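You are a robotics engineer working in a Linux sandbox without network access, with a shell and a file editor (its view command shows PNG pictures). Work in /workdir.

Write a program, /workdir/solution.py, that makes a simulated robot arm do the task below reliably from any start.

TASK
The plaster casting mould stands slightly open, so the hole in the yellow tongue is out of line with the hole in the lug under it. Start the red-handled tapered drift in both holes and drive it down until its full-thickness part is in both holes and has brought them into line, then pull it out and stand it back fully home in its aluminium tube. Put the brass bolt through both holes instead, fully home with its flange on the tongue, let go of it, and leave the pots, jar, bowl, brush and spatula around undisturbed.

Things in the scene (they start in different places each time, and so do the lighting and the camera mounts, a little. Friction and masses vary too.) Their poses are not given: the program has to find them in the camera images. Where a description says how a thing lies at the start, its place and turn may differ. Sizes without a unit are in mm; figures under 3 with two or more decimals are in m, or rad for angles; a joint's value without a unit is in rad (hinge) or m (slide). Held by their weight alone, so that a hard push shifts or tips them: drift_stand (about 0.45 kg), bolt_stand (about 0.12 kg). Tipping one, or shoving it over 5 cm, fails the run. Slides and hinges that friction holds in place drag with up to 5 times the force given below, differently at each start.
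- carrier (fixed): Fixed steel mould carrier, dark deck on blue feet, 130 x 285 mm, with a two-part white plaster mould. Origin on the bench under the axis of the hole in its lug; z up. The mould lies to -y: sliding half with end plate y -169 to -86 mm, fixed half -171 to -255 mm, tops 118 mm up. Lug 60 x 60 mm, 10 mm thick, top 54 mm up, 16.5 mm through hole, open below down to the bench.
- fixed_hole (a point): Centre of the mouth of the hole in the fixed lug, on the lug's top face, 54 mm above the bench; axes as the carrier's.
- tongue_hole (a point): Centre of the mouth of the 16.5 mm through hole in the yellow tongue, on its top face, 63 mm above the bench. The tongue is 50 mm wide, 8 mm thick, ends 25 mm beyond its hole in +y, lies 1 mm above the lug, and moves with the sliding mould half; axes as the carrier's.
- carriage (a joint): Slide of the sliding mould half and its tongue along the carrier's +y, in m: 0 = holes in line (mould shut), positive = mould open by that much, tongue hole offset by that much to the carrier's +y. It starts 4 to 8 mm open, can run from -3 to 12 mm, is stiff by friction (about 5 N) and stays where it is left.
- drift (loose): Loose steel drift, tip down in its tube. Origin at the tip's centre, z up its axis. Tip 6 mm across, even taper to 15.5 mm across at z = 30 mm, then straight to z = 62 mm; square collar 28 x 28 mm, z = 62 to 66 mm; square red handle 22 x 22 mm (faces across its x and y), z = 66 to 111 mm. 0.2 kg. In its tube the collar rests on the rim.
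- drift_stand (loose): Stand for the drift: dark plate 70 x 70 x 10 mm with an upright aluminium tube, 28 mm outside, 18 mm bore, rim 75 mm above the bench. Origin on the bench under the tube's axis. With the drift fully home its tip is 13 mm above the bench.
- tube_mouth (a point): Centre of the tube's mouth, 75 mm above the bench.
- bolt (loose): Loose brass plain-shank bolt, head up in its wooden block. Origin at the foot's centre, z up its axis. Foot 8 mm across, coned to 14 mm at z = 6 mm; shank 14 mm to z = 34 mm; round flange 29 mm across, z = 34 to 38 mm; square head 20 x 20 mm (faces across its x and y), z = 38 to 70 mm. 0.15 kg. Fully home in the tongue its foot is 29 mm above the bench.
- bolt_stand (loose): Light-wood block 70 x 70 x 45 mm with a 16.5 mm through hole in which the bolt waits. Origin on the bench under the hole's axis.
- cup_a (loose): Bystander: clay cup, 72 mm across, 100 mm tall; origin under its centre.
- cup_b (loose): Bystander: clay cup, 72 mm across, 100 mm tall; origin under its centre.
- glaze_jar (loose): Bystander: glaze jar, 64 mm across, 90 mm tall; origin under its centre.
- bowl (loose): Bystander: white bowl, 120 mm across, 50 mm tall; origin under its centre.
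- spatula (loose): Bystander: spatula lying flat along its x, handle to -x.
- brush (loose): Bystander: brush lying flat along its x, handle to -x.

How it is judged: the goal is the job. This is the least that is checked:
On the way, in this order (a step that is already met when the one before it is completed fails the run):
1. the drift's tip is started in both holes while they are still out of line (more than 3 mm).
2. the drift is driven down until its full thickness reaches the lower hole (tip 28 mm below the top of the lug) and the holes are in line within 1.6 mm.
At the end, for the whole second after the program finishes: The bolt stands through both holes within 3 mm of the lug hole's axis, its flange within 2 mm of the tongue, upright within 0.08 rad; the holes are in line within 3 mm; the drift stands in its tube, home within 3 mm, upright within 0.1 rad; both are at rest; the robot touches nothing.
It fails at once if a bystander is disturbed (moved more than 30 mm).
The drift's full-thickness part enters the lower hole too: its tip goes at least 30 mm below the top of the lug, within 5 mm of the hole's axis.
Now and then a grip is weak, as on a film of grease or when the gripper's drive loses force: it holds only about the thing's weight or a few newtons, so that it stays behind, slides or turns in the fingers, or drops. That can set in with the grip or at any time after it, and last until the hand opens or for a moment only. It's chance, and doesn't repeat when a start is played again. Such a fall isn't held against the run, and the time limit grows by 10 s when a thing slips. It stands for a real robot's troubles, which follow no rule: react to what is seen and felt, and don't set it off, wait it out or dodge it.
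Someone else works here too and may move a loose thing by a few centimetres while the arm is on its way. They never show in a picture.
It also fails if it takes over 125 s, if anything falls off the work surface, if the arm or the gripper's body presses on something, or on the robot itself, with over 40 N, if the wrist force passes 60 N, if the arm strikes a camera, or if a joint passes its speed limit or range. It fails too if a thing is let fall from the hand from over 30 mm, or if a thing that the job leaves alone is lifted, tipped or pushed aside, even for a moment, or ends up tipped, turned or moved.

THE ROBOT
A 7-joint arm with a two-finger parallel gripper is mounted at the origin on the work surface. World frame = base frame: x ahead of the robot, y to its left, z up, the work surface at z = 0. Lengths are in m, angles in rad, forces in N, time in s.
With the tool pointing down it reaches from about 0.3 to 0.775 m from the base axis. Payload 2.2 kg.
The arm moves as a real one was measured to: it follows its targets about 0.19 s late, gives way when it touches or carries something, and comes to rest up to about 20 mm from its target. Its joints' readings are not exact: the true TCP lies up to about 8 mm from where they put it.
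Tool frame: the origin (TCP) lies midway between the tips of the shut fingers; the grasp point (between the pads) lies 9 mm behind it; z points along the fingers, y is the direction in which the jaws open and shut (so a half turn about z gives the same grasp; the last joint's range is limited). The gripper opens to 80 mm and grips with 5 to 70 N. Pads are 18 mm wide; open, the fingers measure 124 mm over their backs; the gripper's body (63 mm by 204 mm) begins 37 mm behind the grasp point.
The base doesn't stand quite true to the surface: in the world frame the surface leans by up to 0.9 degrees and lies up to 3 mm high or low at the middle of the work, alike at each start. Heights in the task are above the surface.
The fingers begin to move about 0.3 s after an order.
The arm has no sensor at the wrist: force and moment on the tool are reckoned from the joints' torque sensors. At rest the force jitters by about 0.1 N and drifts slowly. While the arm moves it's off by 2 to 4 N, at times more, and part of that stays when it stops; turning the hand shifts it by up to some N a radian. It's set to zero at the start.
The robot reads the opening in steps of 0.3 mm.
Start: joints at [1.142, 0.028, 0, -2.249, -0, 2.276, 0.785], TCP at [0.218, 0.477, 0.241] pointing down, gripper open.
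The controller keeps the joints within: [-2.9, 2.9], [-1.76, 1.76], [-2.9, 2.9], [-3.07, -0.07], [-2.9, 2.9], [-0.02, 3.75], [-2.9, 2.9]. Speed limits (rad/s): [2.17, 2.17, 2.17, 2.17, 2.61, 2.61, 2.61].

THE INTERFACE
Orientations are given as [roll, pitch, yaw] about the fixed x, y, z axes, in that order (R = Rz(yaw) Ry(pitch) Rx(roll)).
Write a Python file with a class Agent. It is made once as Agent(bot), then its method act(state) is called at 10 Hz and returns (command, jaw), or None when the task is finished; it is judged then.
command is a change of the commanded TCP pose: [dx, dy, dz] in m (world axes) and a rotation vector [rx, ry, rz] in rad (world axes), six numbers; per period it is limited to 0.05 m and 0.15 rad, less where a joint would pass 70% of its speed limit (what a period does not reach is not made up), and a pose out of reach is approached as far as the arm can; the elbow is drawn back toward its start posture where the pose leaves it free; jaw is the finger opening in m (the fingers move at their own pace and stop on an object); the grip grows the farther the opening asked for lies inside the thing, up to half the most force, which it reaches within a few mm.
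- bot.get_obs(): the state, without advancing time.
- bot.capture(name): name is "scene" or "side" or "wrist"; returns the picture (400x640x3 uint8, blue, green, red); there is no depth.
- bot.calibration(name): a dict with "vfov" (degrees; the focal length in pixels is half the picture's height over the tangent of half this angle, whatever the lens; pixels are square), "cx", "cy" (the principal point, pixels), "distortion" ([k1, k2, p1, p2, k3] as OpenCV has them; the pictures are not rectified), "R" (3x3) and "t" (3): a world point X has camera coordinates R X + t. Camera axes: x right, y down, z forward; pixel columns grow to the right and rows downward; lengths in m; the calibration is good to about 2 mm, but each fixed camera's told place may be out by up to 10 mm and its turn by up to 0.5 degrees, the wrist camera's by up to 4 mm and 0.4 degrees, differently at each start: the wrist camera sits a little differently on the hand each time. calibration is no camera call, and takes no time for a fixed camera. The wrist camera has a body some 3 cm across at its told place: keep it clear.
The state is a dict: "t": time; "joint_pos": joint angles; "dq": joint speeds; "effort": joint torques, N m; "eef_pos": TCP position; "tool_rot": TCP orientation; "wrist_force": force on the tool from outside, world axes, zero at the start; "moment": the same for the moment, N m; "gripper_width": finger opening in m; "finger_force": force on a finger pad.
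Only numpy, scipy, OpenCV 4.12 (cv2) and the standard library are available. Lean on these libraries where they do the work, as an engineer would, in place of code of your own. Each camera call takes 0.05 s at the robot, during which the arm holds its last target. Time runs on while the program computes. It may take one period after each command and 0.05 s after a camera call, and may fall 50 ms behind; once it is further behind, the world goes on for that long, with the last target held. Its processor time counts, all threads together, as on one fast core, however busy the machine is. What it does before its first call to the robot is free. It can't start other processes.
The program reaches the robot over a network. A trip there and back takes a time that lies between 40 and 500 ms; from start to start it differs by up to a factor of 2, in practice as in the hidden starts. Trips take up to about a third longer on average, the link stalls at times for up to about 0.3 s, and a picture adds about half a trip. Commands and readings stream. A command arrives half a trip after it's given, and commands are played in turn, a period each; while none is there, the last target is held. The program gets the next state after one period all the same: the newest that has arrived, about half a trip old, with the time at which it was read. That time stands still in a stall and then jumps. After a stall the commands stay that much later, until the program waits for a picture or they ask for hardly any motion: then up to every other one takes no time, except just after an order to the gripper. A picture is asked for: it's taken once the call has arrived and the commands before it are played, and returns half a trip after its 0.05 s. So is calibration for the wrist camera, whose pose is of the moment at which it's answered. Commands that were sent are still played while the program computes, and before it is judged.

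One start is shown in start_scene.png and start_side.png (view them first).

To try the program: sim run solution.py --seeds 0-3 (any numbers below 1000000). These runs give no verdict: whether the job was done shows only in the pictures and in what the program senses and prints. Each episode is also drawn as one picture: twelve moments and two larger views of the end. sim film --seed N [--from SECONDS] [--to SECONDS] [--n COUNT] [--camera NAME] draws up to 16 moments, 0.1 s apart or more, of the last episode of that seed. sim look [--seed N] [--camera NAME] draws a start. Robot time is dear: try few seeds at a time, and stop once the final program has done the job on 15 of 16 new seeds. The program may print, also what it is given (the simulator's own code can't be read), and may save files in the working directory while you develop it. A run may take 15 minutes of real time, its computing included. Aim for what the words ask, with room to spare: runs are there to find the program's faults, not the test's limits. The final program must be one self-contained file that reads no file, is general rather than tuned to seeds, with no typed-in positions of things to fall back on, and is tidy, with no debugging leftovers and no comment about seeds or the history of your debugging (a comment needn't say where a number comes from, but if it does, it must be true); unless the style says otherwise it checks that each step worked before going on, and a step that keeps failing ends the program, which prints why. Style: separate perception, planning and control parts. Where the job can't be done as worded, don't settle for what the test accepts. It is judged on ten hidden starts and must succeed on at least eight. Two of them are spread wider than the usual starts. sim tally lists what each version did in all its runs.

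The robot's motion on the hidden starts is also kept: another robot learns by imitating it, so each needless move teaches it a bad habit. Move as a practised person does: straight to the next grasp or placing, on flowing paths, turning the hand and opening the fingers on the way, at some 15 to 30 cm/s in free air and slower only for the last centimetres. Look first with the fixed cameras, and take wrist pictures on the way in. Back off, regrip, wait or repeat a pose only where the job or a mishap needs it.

View /workdir/start_scene.png

View /workdir/start_side.png

```bash
cd /workdir; ls -la; sim --help; sim run --help; sim look --help; sim film --help; nproc; python3 -c "import cv2,scipy,numpy;print(cv2.__version__,scipy.__version__,numpy.__version__)"
```

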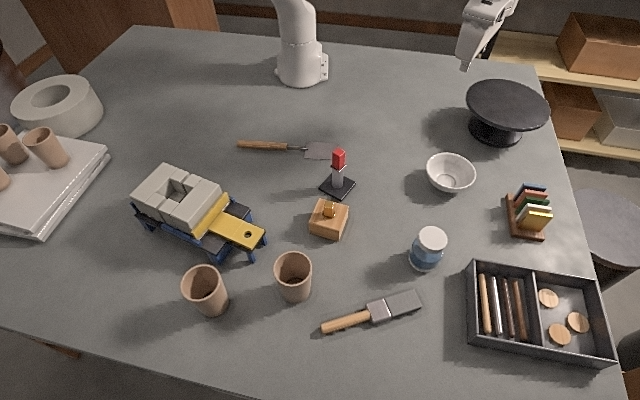

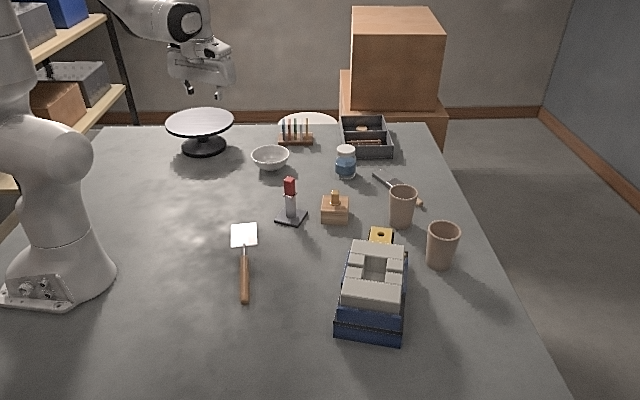

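```text
total 748
drwxr-xr-x  3 agent agent   4096 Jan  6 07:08 .
drwxr-xr-x 23 root  root    4096 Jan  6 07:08 ..
drwxr-xr-x  2 agent agent   4096 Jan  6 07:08 pics
-rw-r--r--  1 agent agent 389477 Jan  1  1970 start_scene.png
-rw-r--r--  1 agent agent 360402 Jan  1  1970 start_side.png
usage: sim [-h] {run,look,film,tally} ...

positional arguments:
  {run,look,film,tally}

options:
  -h, --help            show this help message and exit
usage: sim run [-h] [--seeds SEEDS] [--film] program

positional arguments:
  program

options:
  -h, --help     show this help message and exit
  --seeds SEEDS
  --film
usage: sim look [-h] [--seed SEED] [--camera CAMERA]

options:
  -h, --help       show this help message and exit
  --seed SEED
  --camera CAMERA
usage: sim film [-h] [--seed SEED] [--from START] [--to STOP] [--n N]
                [--camera CAMERA]

options:
  -h, --help       show this help message and exit
  --seed SEED
  --from START
  --to STOP
  --n N
  --camera CAMERA
4
4.12.0 1.16.1 2.3.5
```

```bash
cd /workdir; for s in 0 1 2; do sim look --seed $s; done; sim look --seed 0 --camera wrist; ls -la pics; sim tally
```

```text
picture: /workdir/pics/look_1.png
picture: /workdir/pics/look_2.png
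picture: /workdir/pics/look_3.png
picture: /workdir/pics/look_4.png
total 1424
drwxr-xr-x 2 agent agent   4096 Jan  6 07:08 .
drwxr-xr-x 3 agent agent   4096 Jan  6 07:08 ..
-rw-r--r-- 1 agent agent 370834 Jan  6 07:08 look_1.png
-rw-r--r-- 1 agent agent 369688 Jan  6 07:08 look_2.png
-rw-r--r-- 1 agent agent 376923 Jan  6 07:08 look_3.png
-rw-r--r-- 1 agent agent 322032 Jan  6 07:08 look_4.png
no runs yet
```

View /workdir/pics/look_1.png

View /workdir/pics/look_2.png

View /workdir/pics/look_3.png

View /workdir/pics/look_4.png

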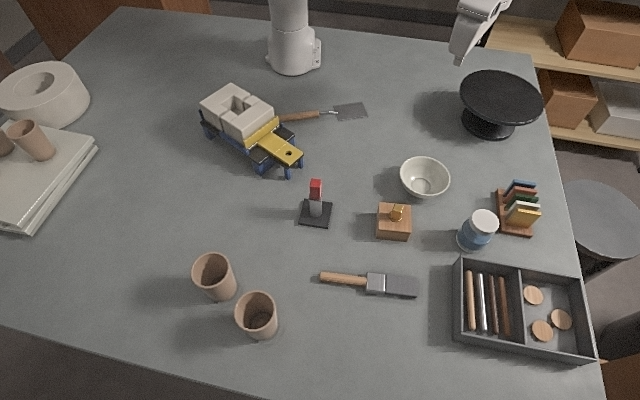

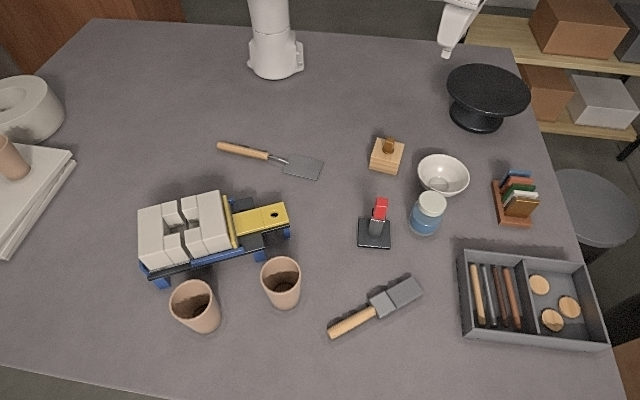

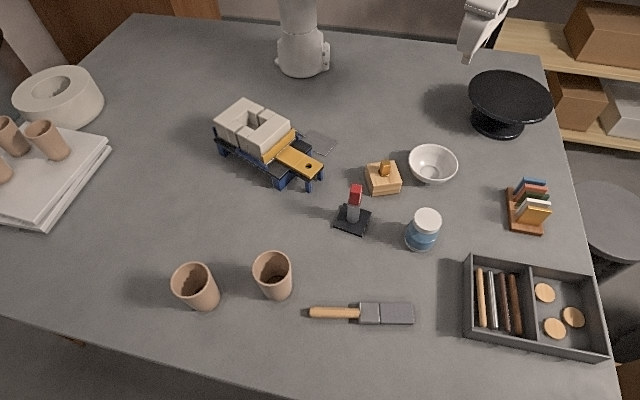

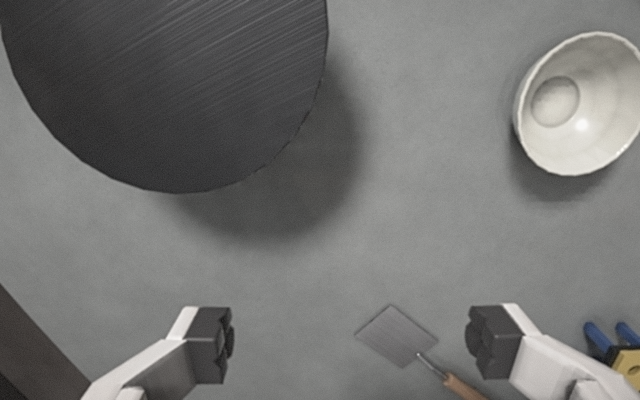

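```bash
cd /workdir; mkdir -p dev data; cat > dev/probe0.py <<'E'
import numpy as np, cv2, pickle, time, os
class Agent:
    def __init__(s,bot):
        s.bot=bot
    def act(s,st):
        b=s.bot; d={'st':st}
        for n in ('scene','side','wrist'):
            t0=b.get_obs()['t']
            d[n]=(b.capture(n),b.calibration(n))
            print(n,t0,b.get_obs()['t'])
        k=len([f for f in os.listdir('/workdir/data') if f.startswith('start')])
        pickle.dump(d,open('/workdir/data/start_%d_%d.pk'%(k,os.getpid()),'wb'))
        np.set_printoptions(precision=4,suppress=True)
        print(st)
        for n in ('scene','side','wrist'): print(n,d[n][1], -np.array(d[n][1]['R']).T@np.array(d[n][1]['t']))
        return None
E
time sim run dev/probe0.py --seeds 0-1; ls data
```

```text
seed 0: ran (2.93 s)
  peaks (forces smoothed over 0.04 s; joint_speed as a share of its limit): {'wrist_N': 0.06, 'joint_speed': 0.0}
  printed:
    scene 0.0 0.3083
    side 0.3083 0.7583
    wrist 0.7583 1.5
    {'t': 0.0, 'joint_pos': array([ 1.1419,  0.0356,  0.0001, -2.2479, -0.    ,  2.2764,  0.7854]), 'dq': array([-0.001 ,  0.0003, -0.001 , -0.0003,  0.0003,  0.0015,  0.0003]), 'effort': array([  0.1349, -30.5421,   0.2493,  21.4973,   0.4656,   2.4856,
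            -0.0768]), 'eef_pos': array([0.2181, 0.4771, 0.2374]), 'tool_rot': array([-3.1416,  0.0072,  1.142 ]), 'wrist_force': array([0., 0., 0.]), 'moment': array([-0.0039, -0.0025, -0.0058]), 'finger_force': 0.0, 'gripper_width': 0.080586}
    scene {'vfov': 60.161173037370496, 'cx': 319.5581619153139, 'cy': 198.5712964927498, 'distortion': array([-0.0397,  0.    ,  0.    ,  0.    ,  0.    ]), 'R': array([[-0.2081,  0.9781,  0.008 ],
           [ 0.8074,  0.1764, -0.563 ],
           [-0.5521, -0.1107, -0.8264]]), 't': array([-0.0942, -0.4426,  1.1438])} [0.9692 0.2969 0.6969]
    side {'vfov': 48.89676295424766, 'cx': 322.40215393444754, 'cy': 191.75514427131364, 'distortion': array([0.0415, 0.    , 0.    , 0.    , 0.    ]), 'R': array([[ 0.998 , -0.0615,  0.0121],
           [-0.0239, -0.5521, -0.8334],
           [ 0.0579,  0.8315, -0.5525]]), 't': array([-0.5517,  0.1839,  0.9788])} [ 0.4984 -0.7463  0.7007]
    wrist {'vfov': 61.75338471848681, 'cx': 322.1530015082963, 'cy': 199.6940262154915, 'distortion': array([-0.065,  0.   ,  0.   ,  0.   ,  0.   ]), 'R': array([[ 0.9093, -0.4161,  0.0004],
           [-0.3887, -0.8489,  0.3581],
           [-0.1486, -0.3258, -0.9337]]), 't': array([0.0075, 0.4446, 0.5235])} [0.2438 0.5511 0.3296]
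seed 1: ran (3.68 s)
  peaks (forces smoothed over 0.04 s; joint_speed as a share of its limit): {'wrist_N': 0.06, 'joint_speed': 0.0}
  printed:
    scene 0.0 0.45
    side 0.45 1.1
    wrist 1.1 2.175
    {'t': 0.0, 'joint_pos': array([ 1.1419,  0.0356,  0.0001, -2.2479,  0.    ,  2.2764,  0.7854]), 'dq': array([-0.0008,  0.0007,  0.001 ,  0.0006,  0.0005,  0.0007,  0.0006]), 'effort': array([  0.1434, -30.479 ,   0.2796,  21.5725,   0.5218,   2.5098,
            -0.0778]), 'eef_pos': array([0.2181, 0.4771, 0.2373]), 'tool_rot': array([-3.1416,  0.0072,  1.142 ]), 'wrist_force': array([0., 0., 0.]), 'moment': array([ 0.0057, -0.0131,  0.0039]), 'finger_force': 0.0, 'gripper_width': 0.080586}
    scene {'vfov': 60.161173037370496, 'cx': 319.5581619153139, 'cy': 198.5712964927498, 'distortion': array([-0.0397,  0.    ,  0.    ,  0.    ,  0.    ]), 'R': array([[-0.1383,  0.9904,  0.0074],
           [ 0.8068,  0.117 , -0.5791],
           [-0.5743, -0.0741, -0.8152]]), 't': array([-0.1441, -0.4391,  1.1137])} [0.974  0.2766 0.6547]
    side {'vfov': 48.89676295424766, 'cx': 322.40215393444754, 'cy': 191.75514427131364, 'distortion': array([0.0415, 0.    , 0.    , 0.    , 0.    ]), 'R': array([[ 0.9964, -0.0826, -0.0174],
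           [-0.061 , -0.5623, -0.8247],
           [ 0.0584,  0.8228, -0.5653]]), 't': array([-0.5442,  0.2087,  0.9781])} [ 0.4979 -0.7324  0.7156]
    wrist {'vfov': 61.75338471848681, 'cx': 322.1530015082963, 'cy': 199.6940262154915, 'distortion': array([-0.065,  0.   ,  0.   ,  0.   ,  0.   ]), 'R': array([[ 0.9093, -0.4161,  0.0004],
           [-0.3887, -0.8489,  0.3581],
           [-0.1486, -0.3258, -0.9337]]), 't': array([0.0075, 0.4446, 0.5235])} [0.2438 0.5511 0.3296]
2 run
start_0_1095.pk
start_1_1096.pk

real	0m3.656s
user	0m0.024s
sys	0m0.004s
```

```bash
cd /workdir; rm data/*; cat > dev/probe0.py <<'E'
import numpy as np, cv2, pickle, time, os
class Agent:
    def __init__(s,bot):
        s.bot=bot
    def act(s,st):
        b=s.bot; d={'st':st}
        for n in ('scene','side','wrist'):
            d[n]=(b.capture(n),b.calibration(n))
        k=len([f for f in os.listdir('/workdir/data') if f.startswith('start')])
        pickle.dump(d,open('/workdir/data/start_%02d.pk'%k,'wb'))
        return None
E
sim run dev/probe0.py --seeds 0-11 | grep ran; ls data
cat > dev/m.py <<'E'
import pickle,glob,cv2,numpy as np
D=[pickle.load(open(f,'rb')) for f in sorted(glob.glob('data/start*'))]
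for n,sl in (('scene',np.s_[60:340,90:490]),('side',np.s_[100:380,140:540])):
    ims=[cv2.resize(d[n][0][sl],None,fx=1.25,fy=1.25,interpolation=cv2.INTER_CUBIC) for d in D]
    cv2.imwrite('pics/m_%s.png'%n,np.vstack([np.hstack(ims[i:i+4]) for i in range(0,12,4)]))
ims=[d['wrist'][0][280:400,120:580] for d in D]
cv2.imwrite('pics/m_wrist.png',np.vstack([np.hstack(ims[i:i+3]) for i in range(0,12,3)]))
E
python3 dev/m.py
```

View /workdir/pics/m_scene.png

View /workdir/pics/m_side.png

View /workdir/pics/m_wrist.png

```text
seed 0: ran (2.93 s)
seed 1: ran (3.68 s)
seed 2: ran (3.96 s)
seed 3: ran (3.18 s)
seed 4: ran (3.17 s)
seed 5: ran (3.12 s)
seed 6: ran (3.7 s)
seed 7: ran (3.29 s)
seed 8: ran (3.15 s)
seed 9: ran (3.48 s)
seed 10: ran (3.1 s)
seed 11: ran (3.13 s)
start_00.pk
start_01.pk
start_02.pk
start_03.pk
start_04.pk
start_05.pk
start_06.pk
start_07.pk
start_08.pk
start_09.pk
start_10.pk
start_11.pk
```

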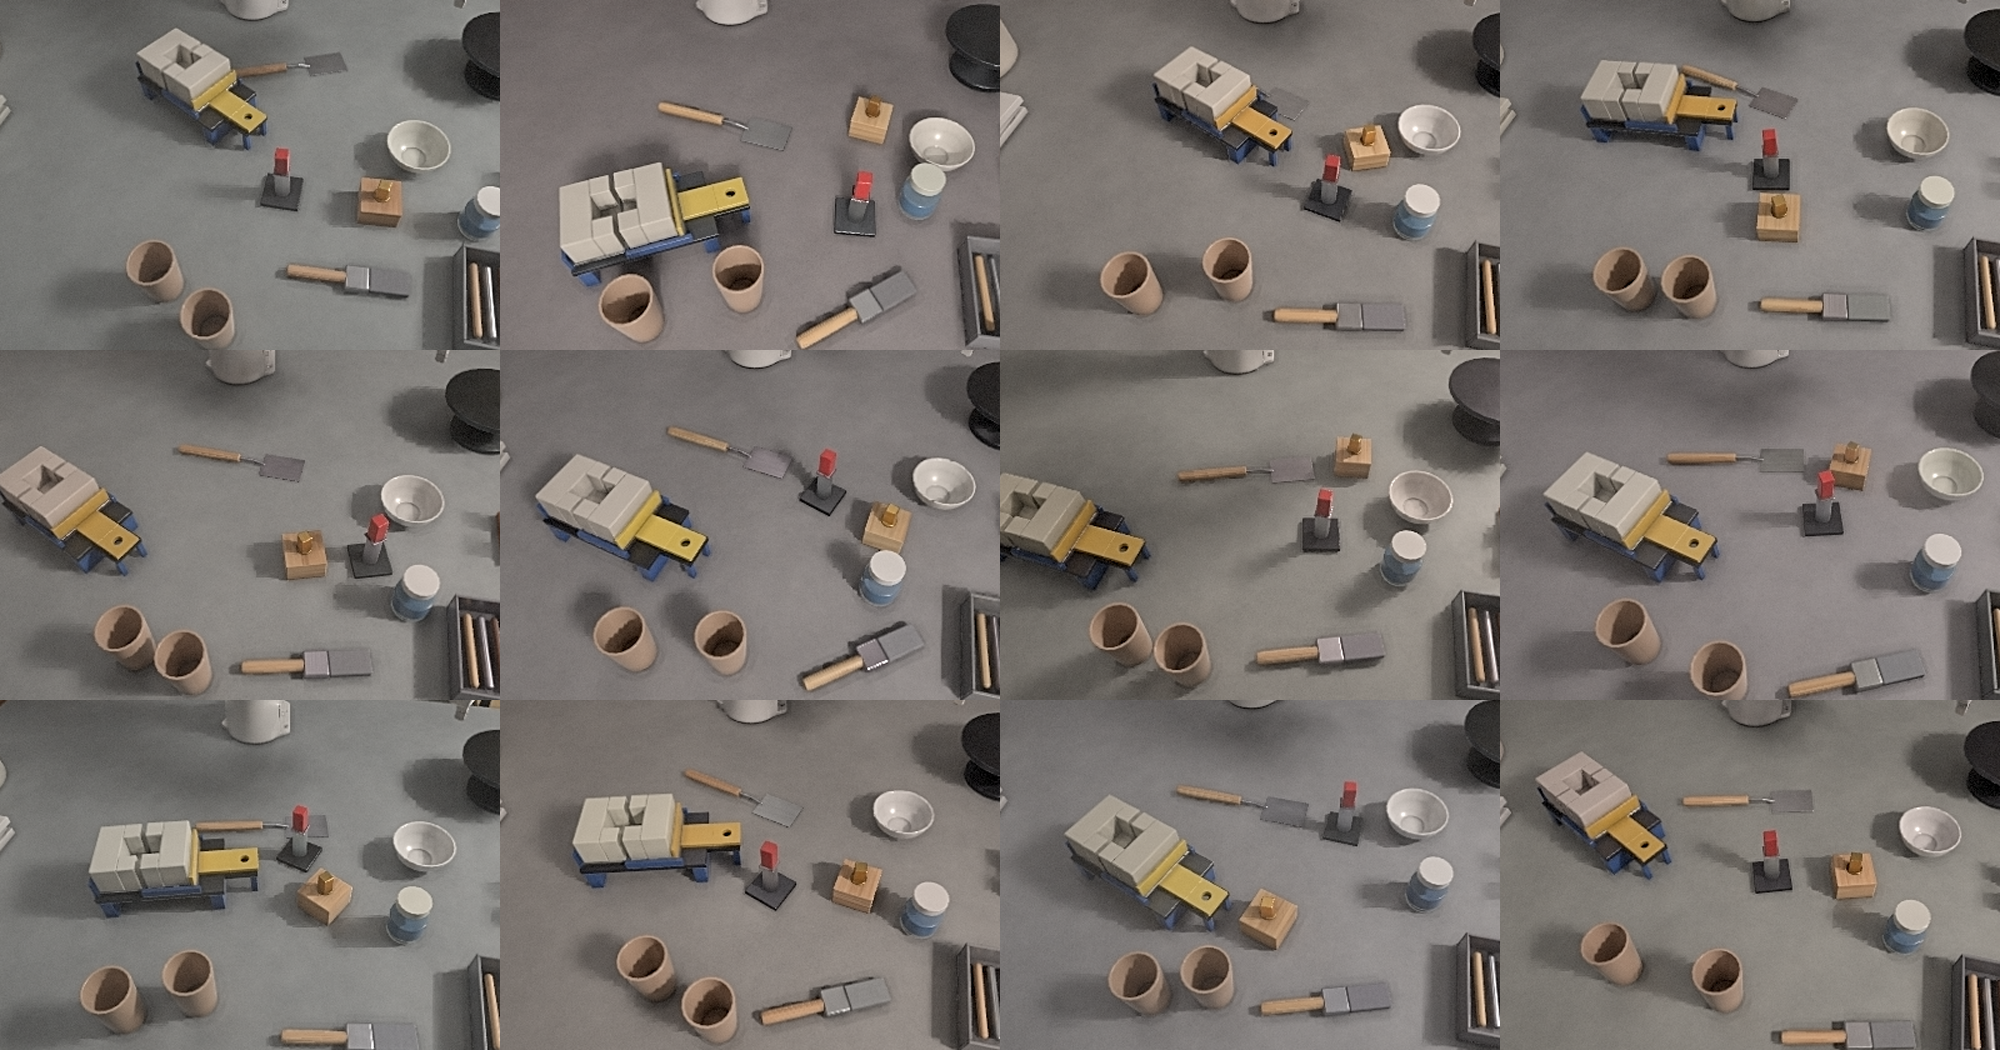

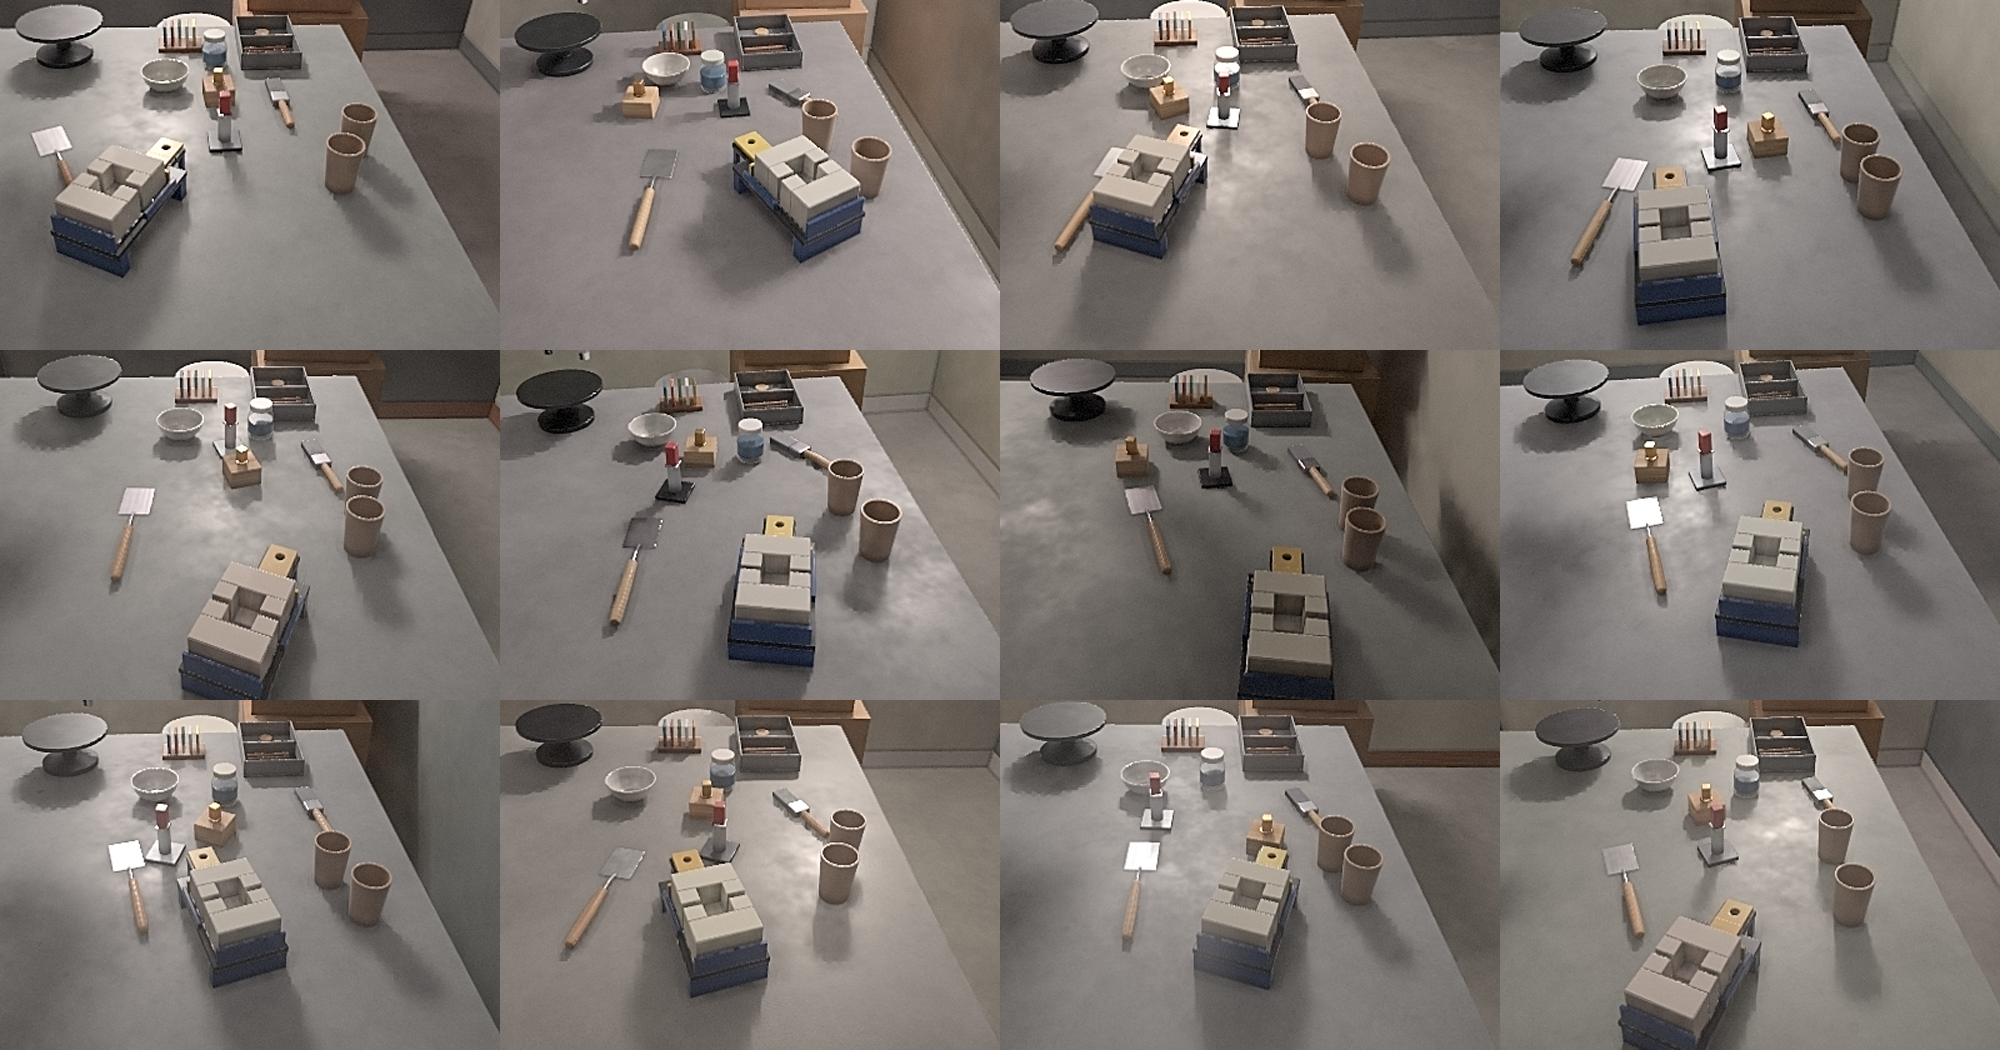

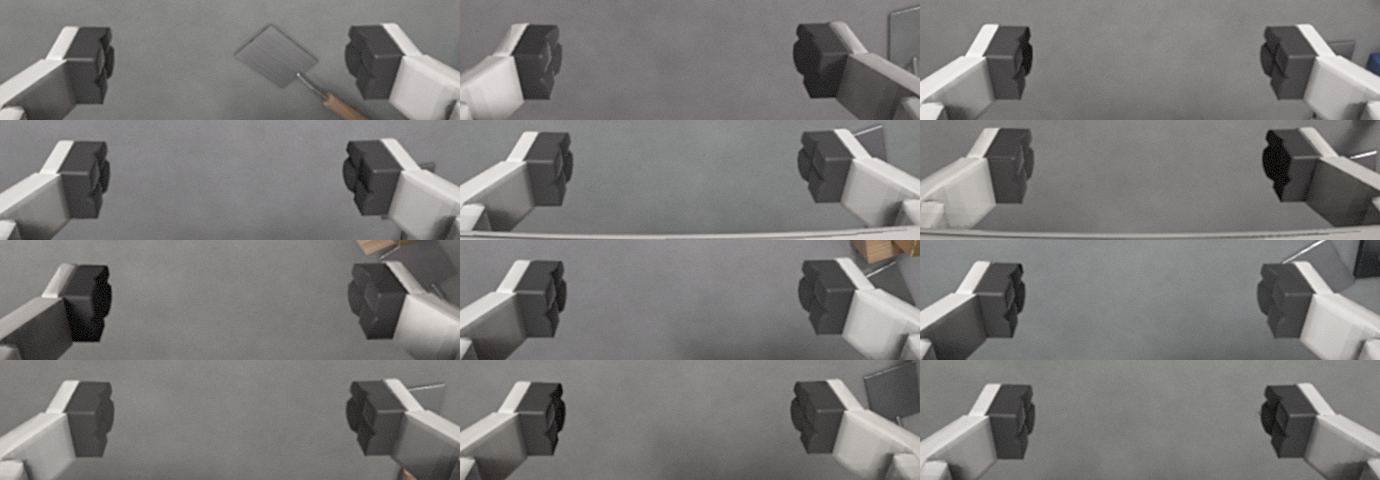

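```bash
cd /workdir; cat > dev/m2.py <<'E'
import pickle,glob,cv2,numpy as np
D=[pickle.load(open(f,'rb')) for f in sorted(glob.glob('data/start*'))]
ims=[]
for d in [D[i] for i in (0,1,2,6,7,11)]:
    im=d['scene'][0]; h=cv2.cvtColor(cv2.GaussianBlur(im,(0,0),0.8),cv2.COLOR_BGR2HSV_FULL).astype(float)
    hue=((h[...,0]*360/256+30)%360)
    v=cv2.applyColorMap(np.clip(hue/100*255,0,255).astype(np.uint8),cv2.COLORMAP_TURBO); v[h[...,1]<70]=0
    s=cv2.applyColorMap(h[...,1].astype(np.uint8),cv2.COLORMAP_TURBO)
    ims.append(np.hstack([im,v,s])[60:380])
cv2.imwrite('pics/m.png',np.vstack(ims))
E
python3 dev/m2.py
```

View /workdir/pics/m.png

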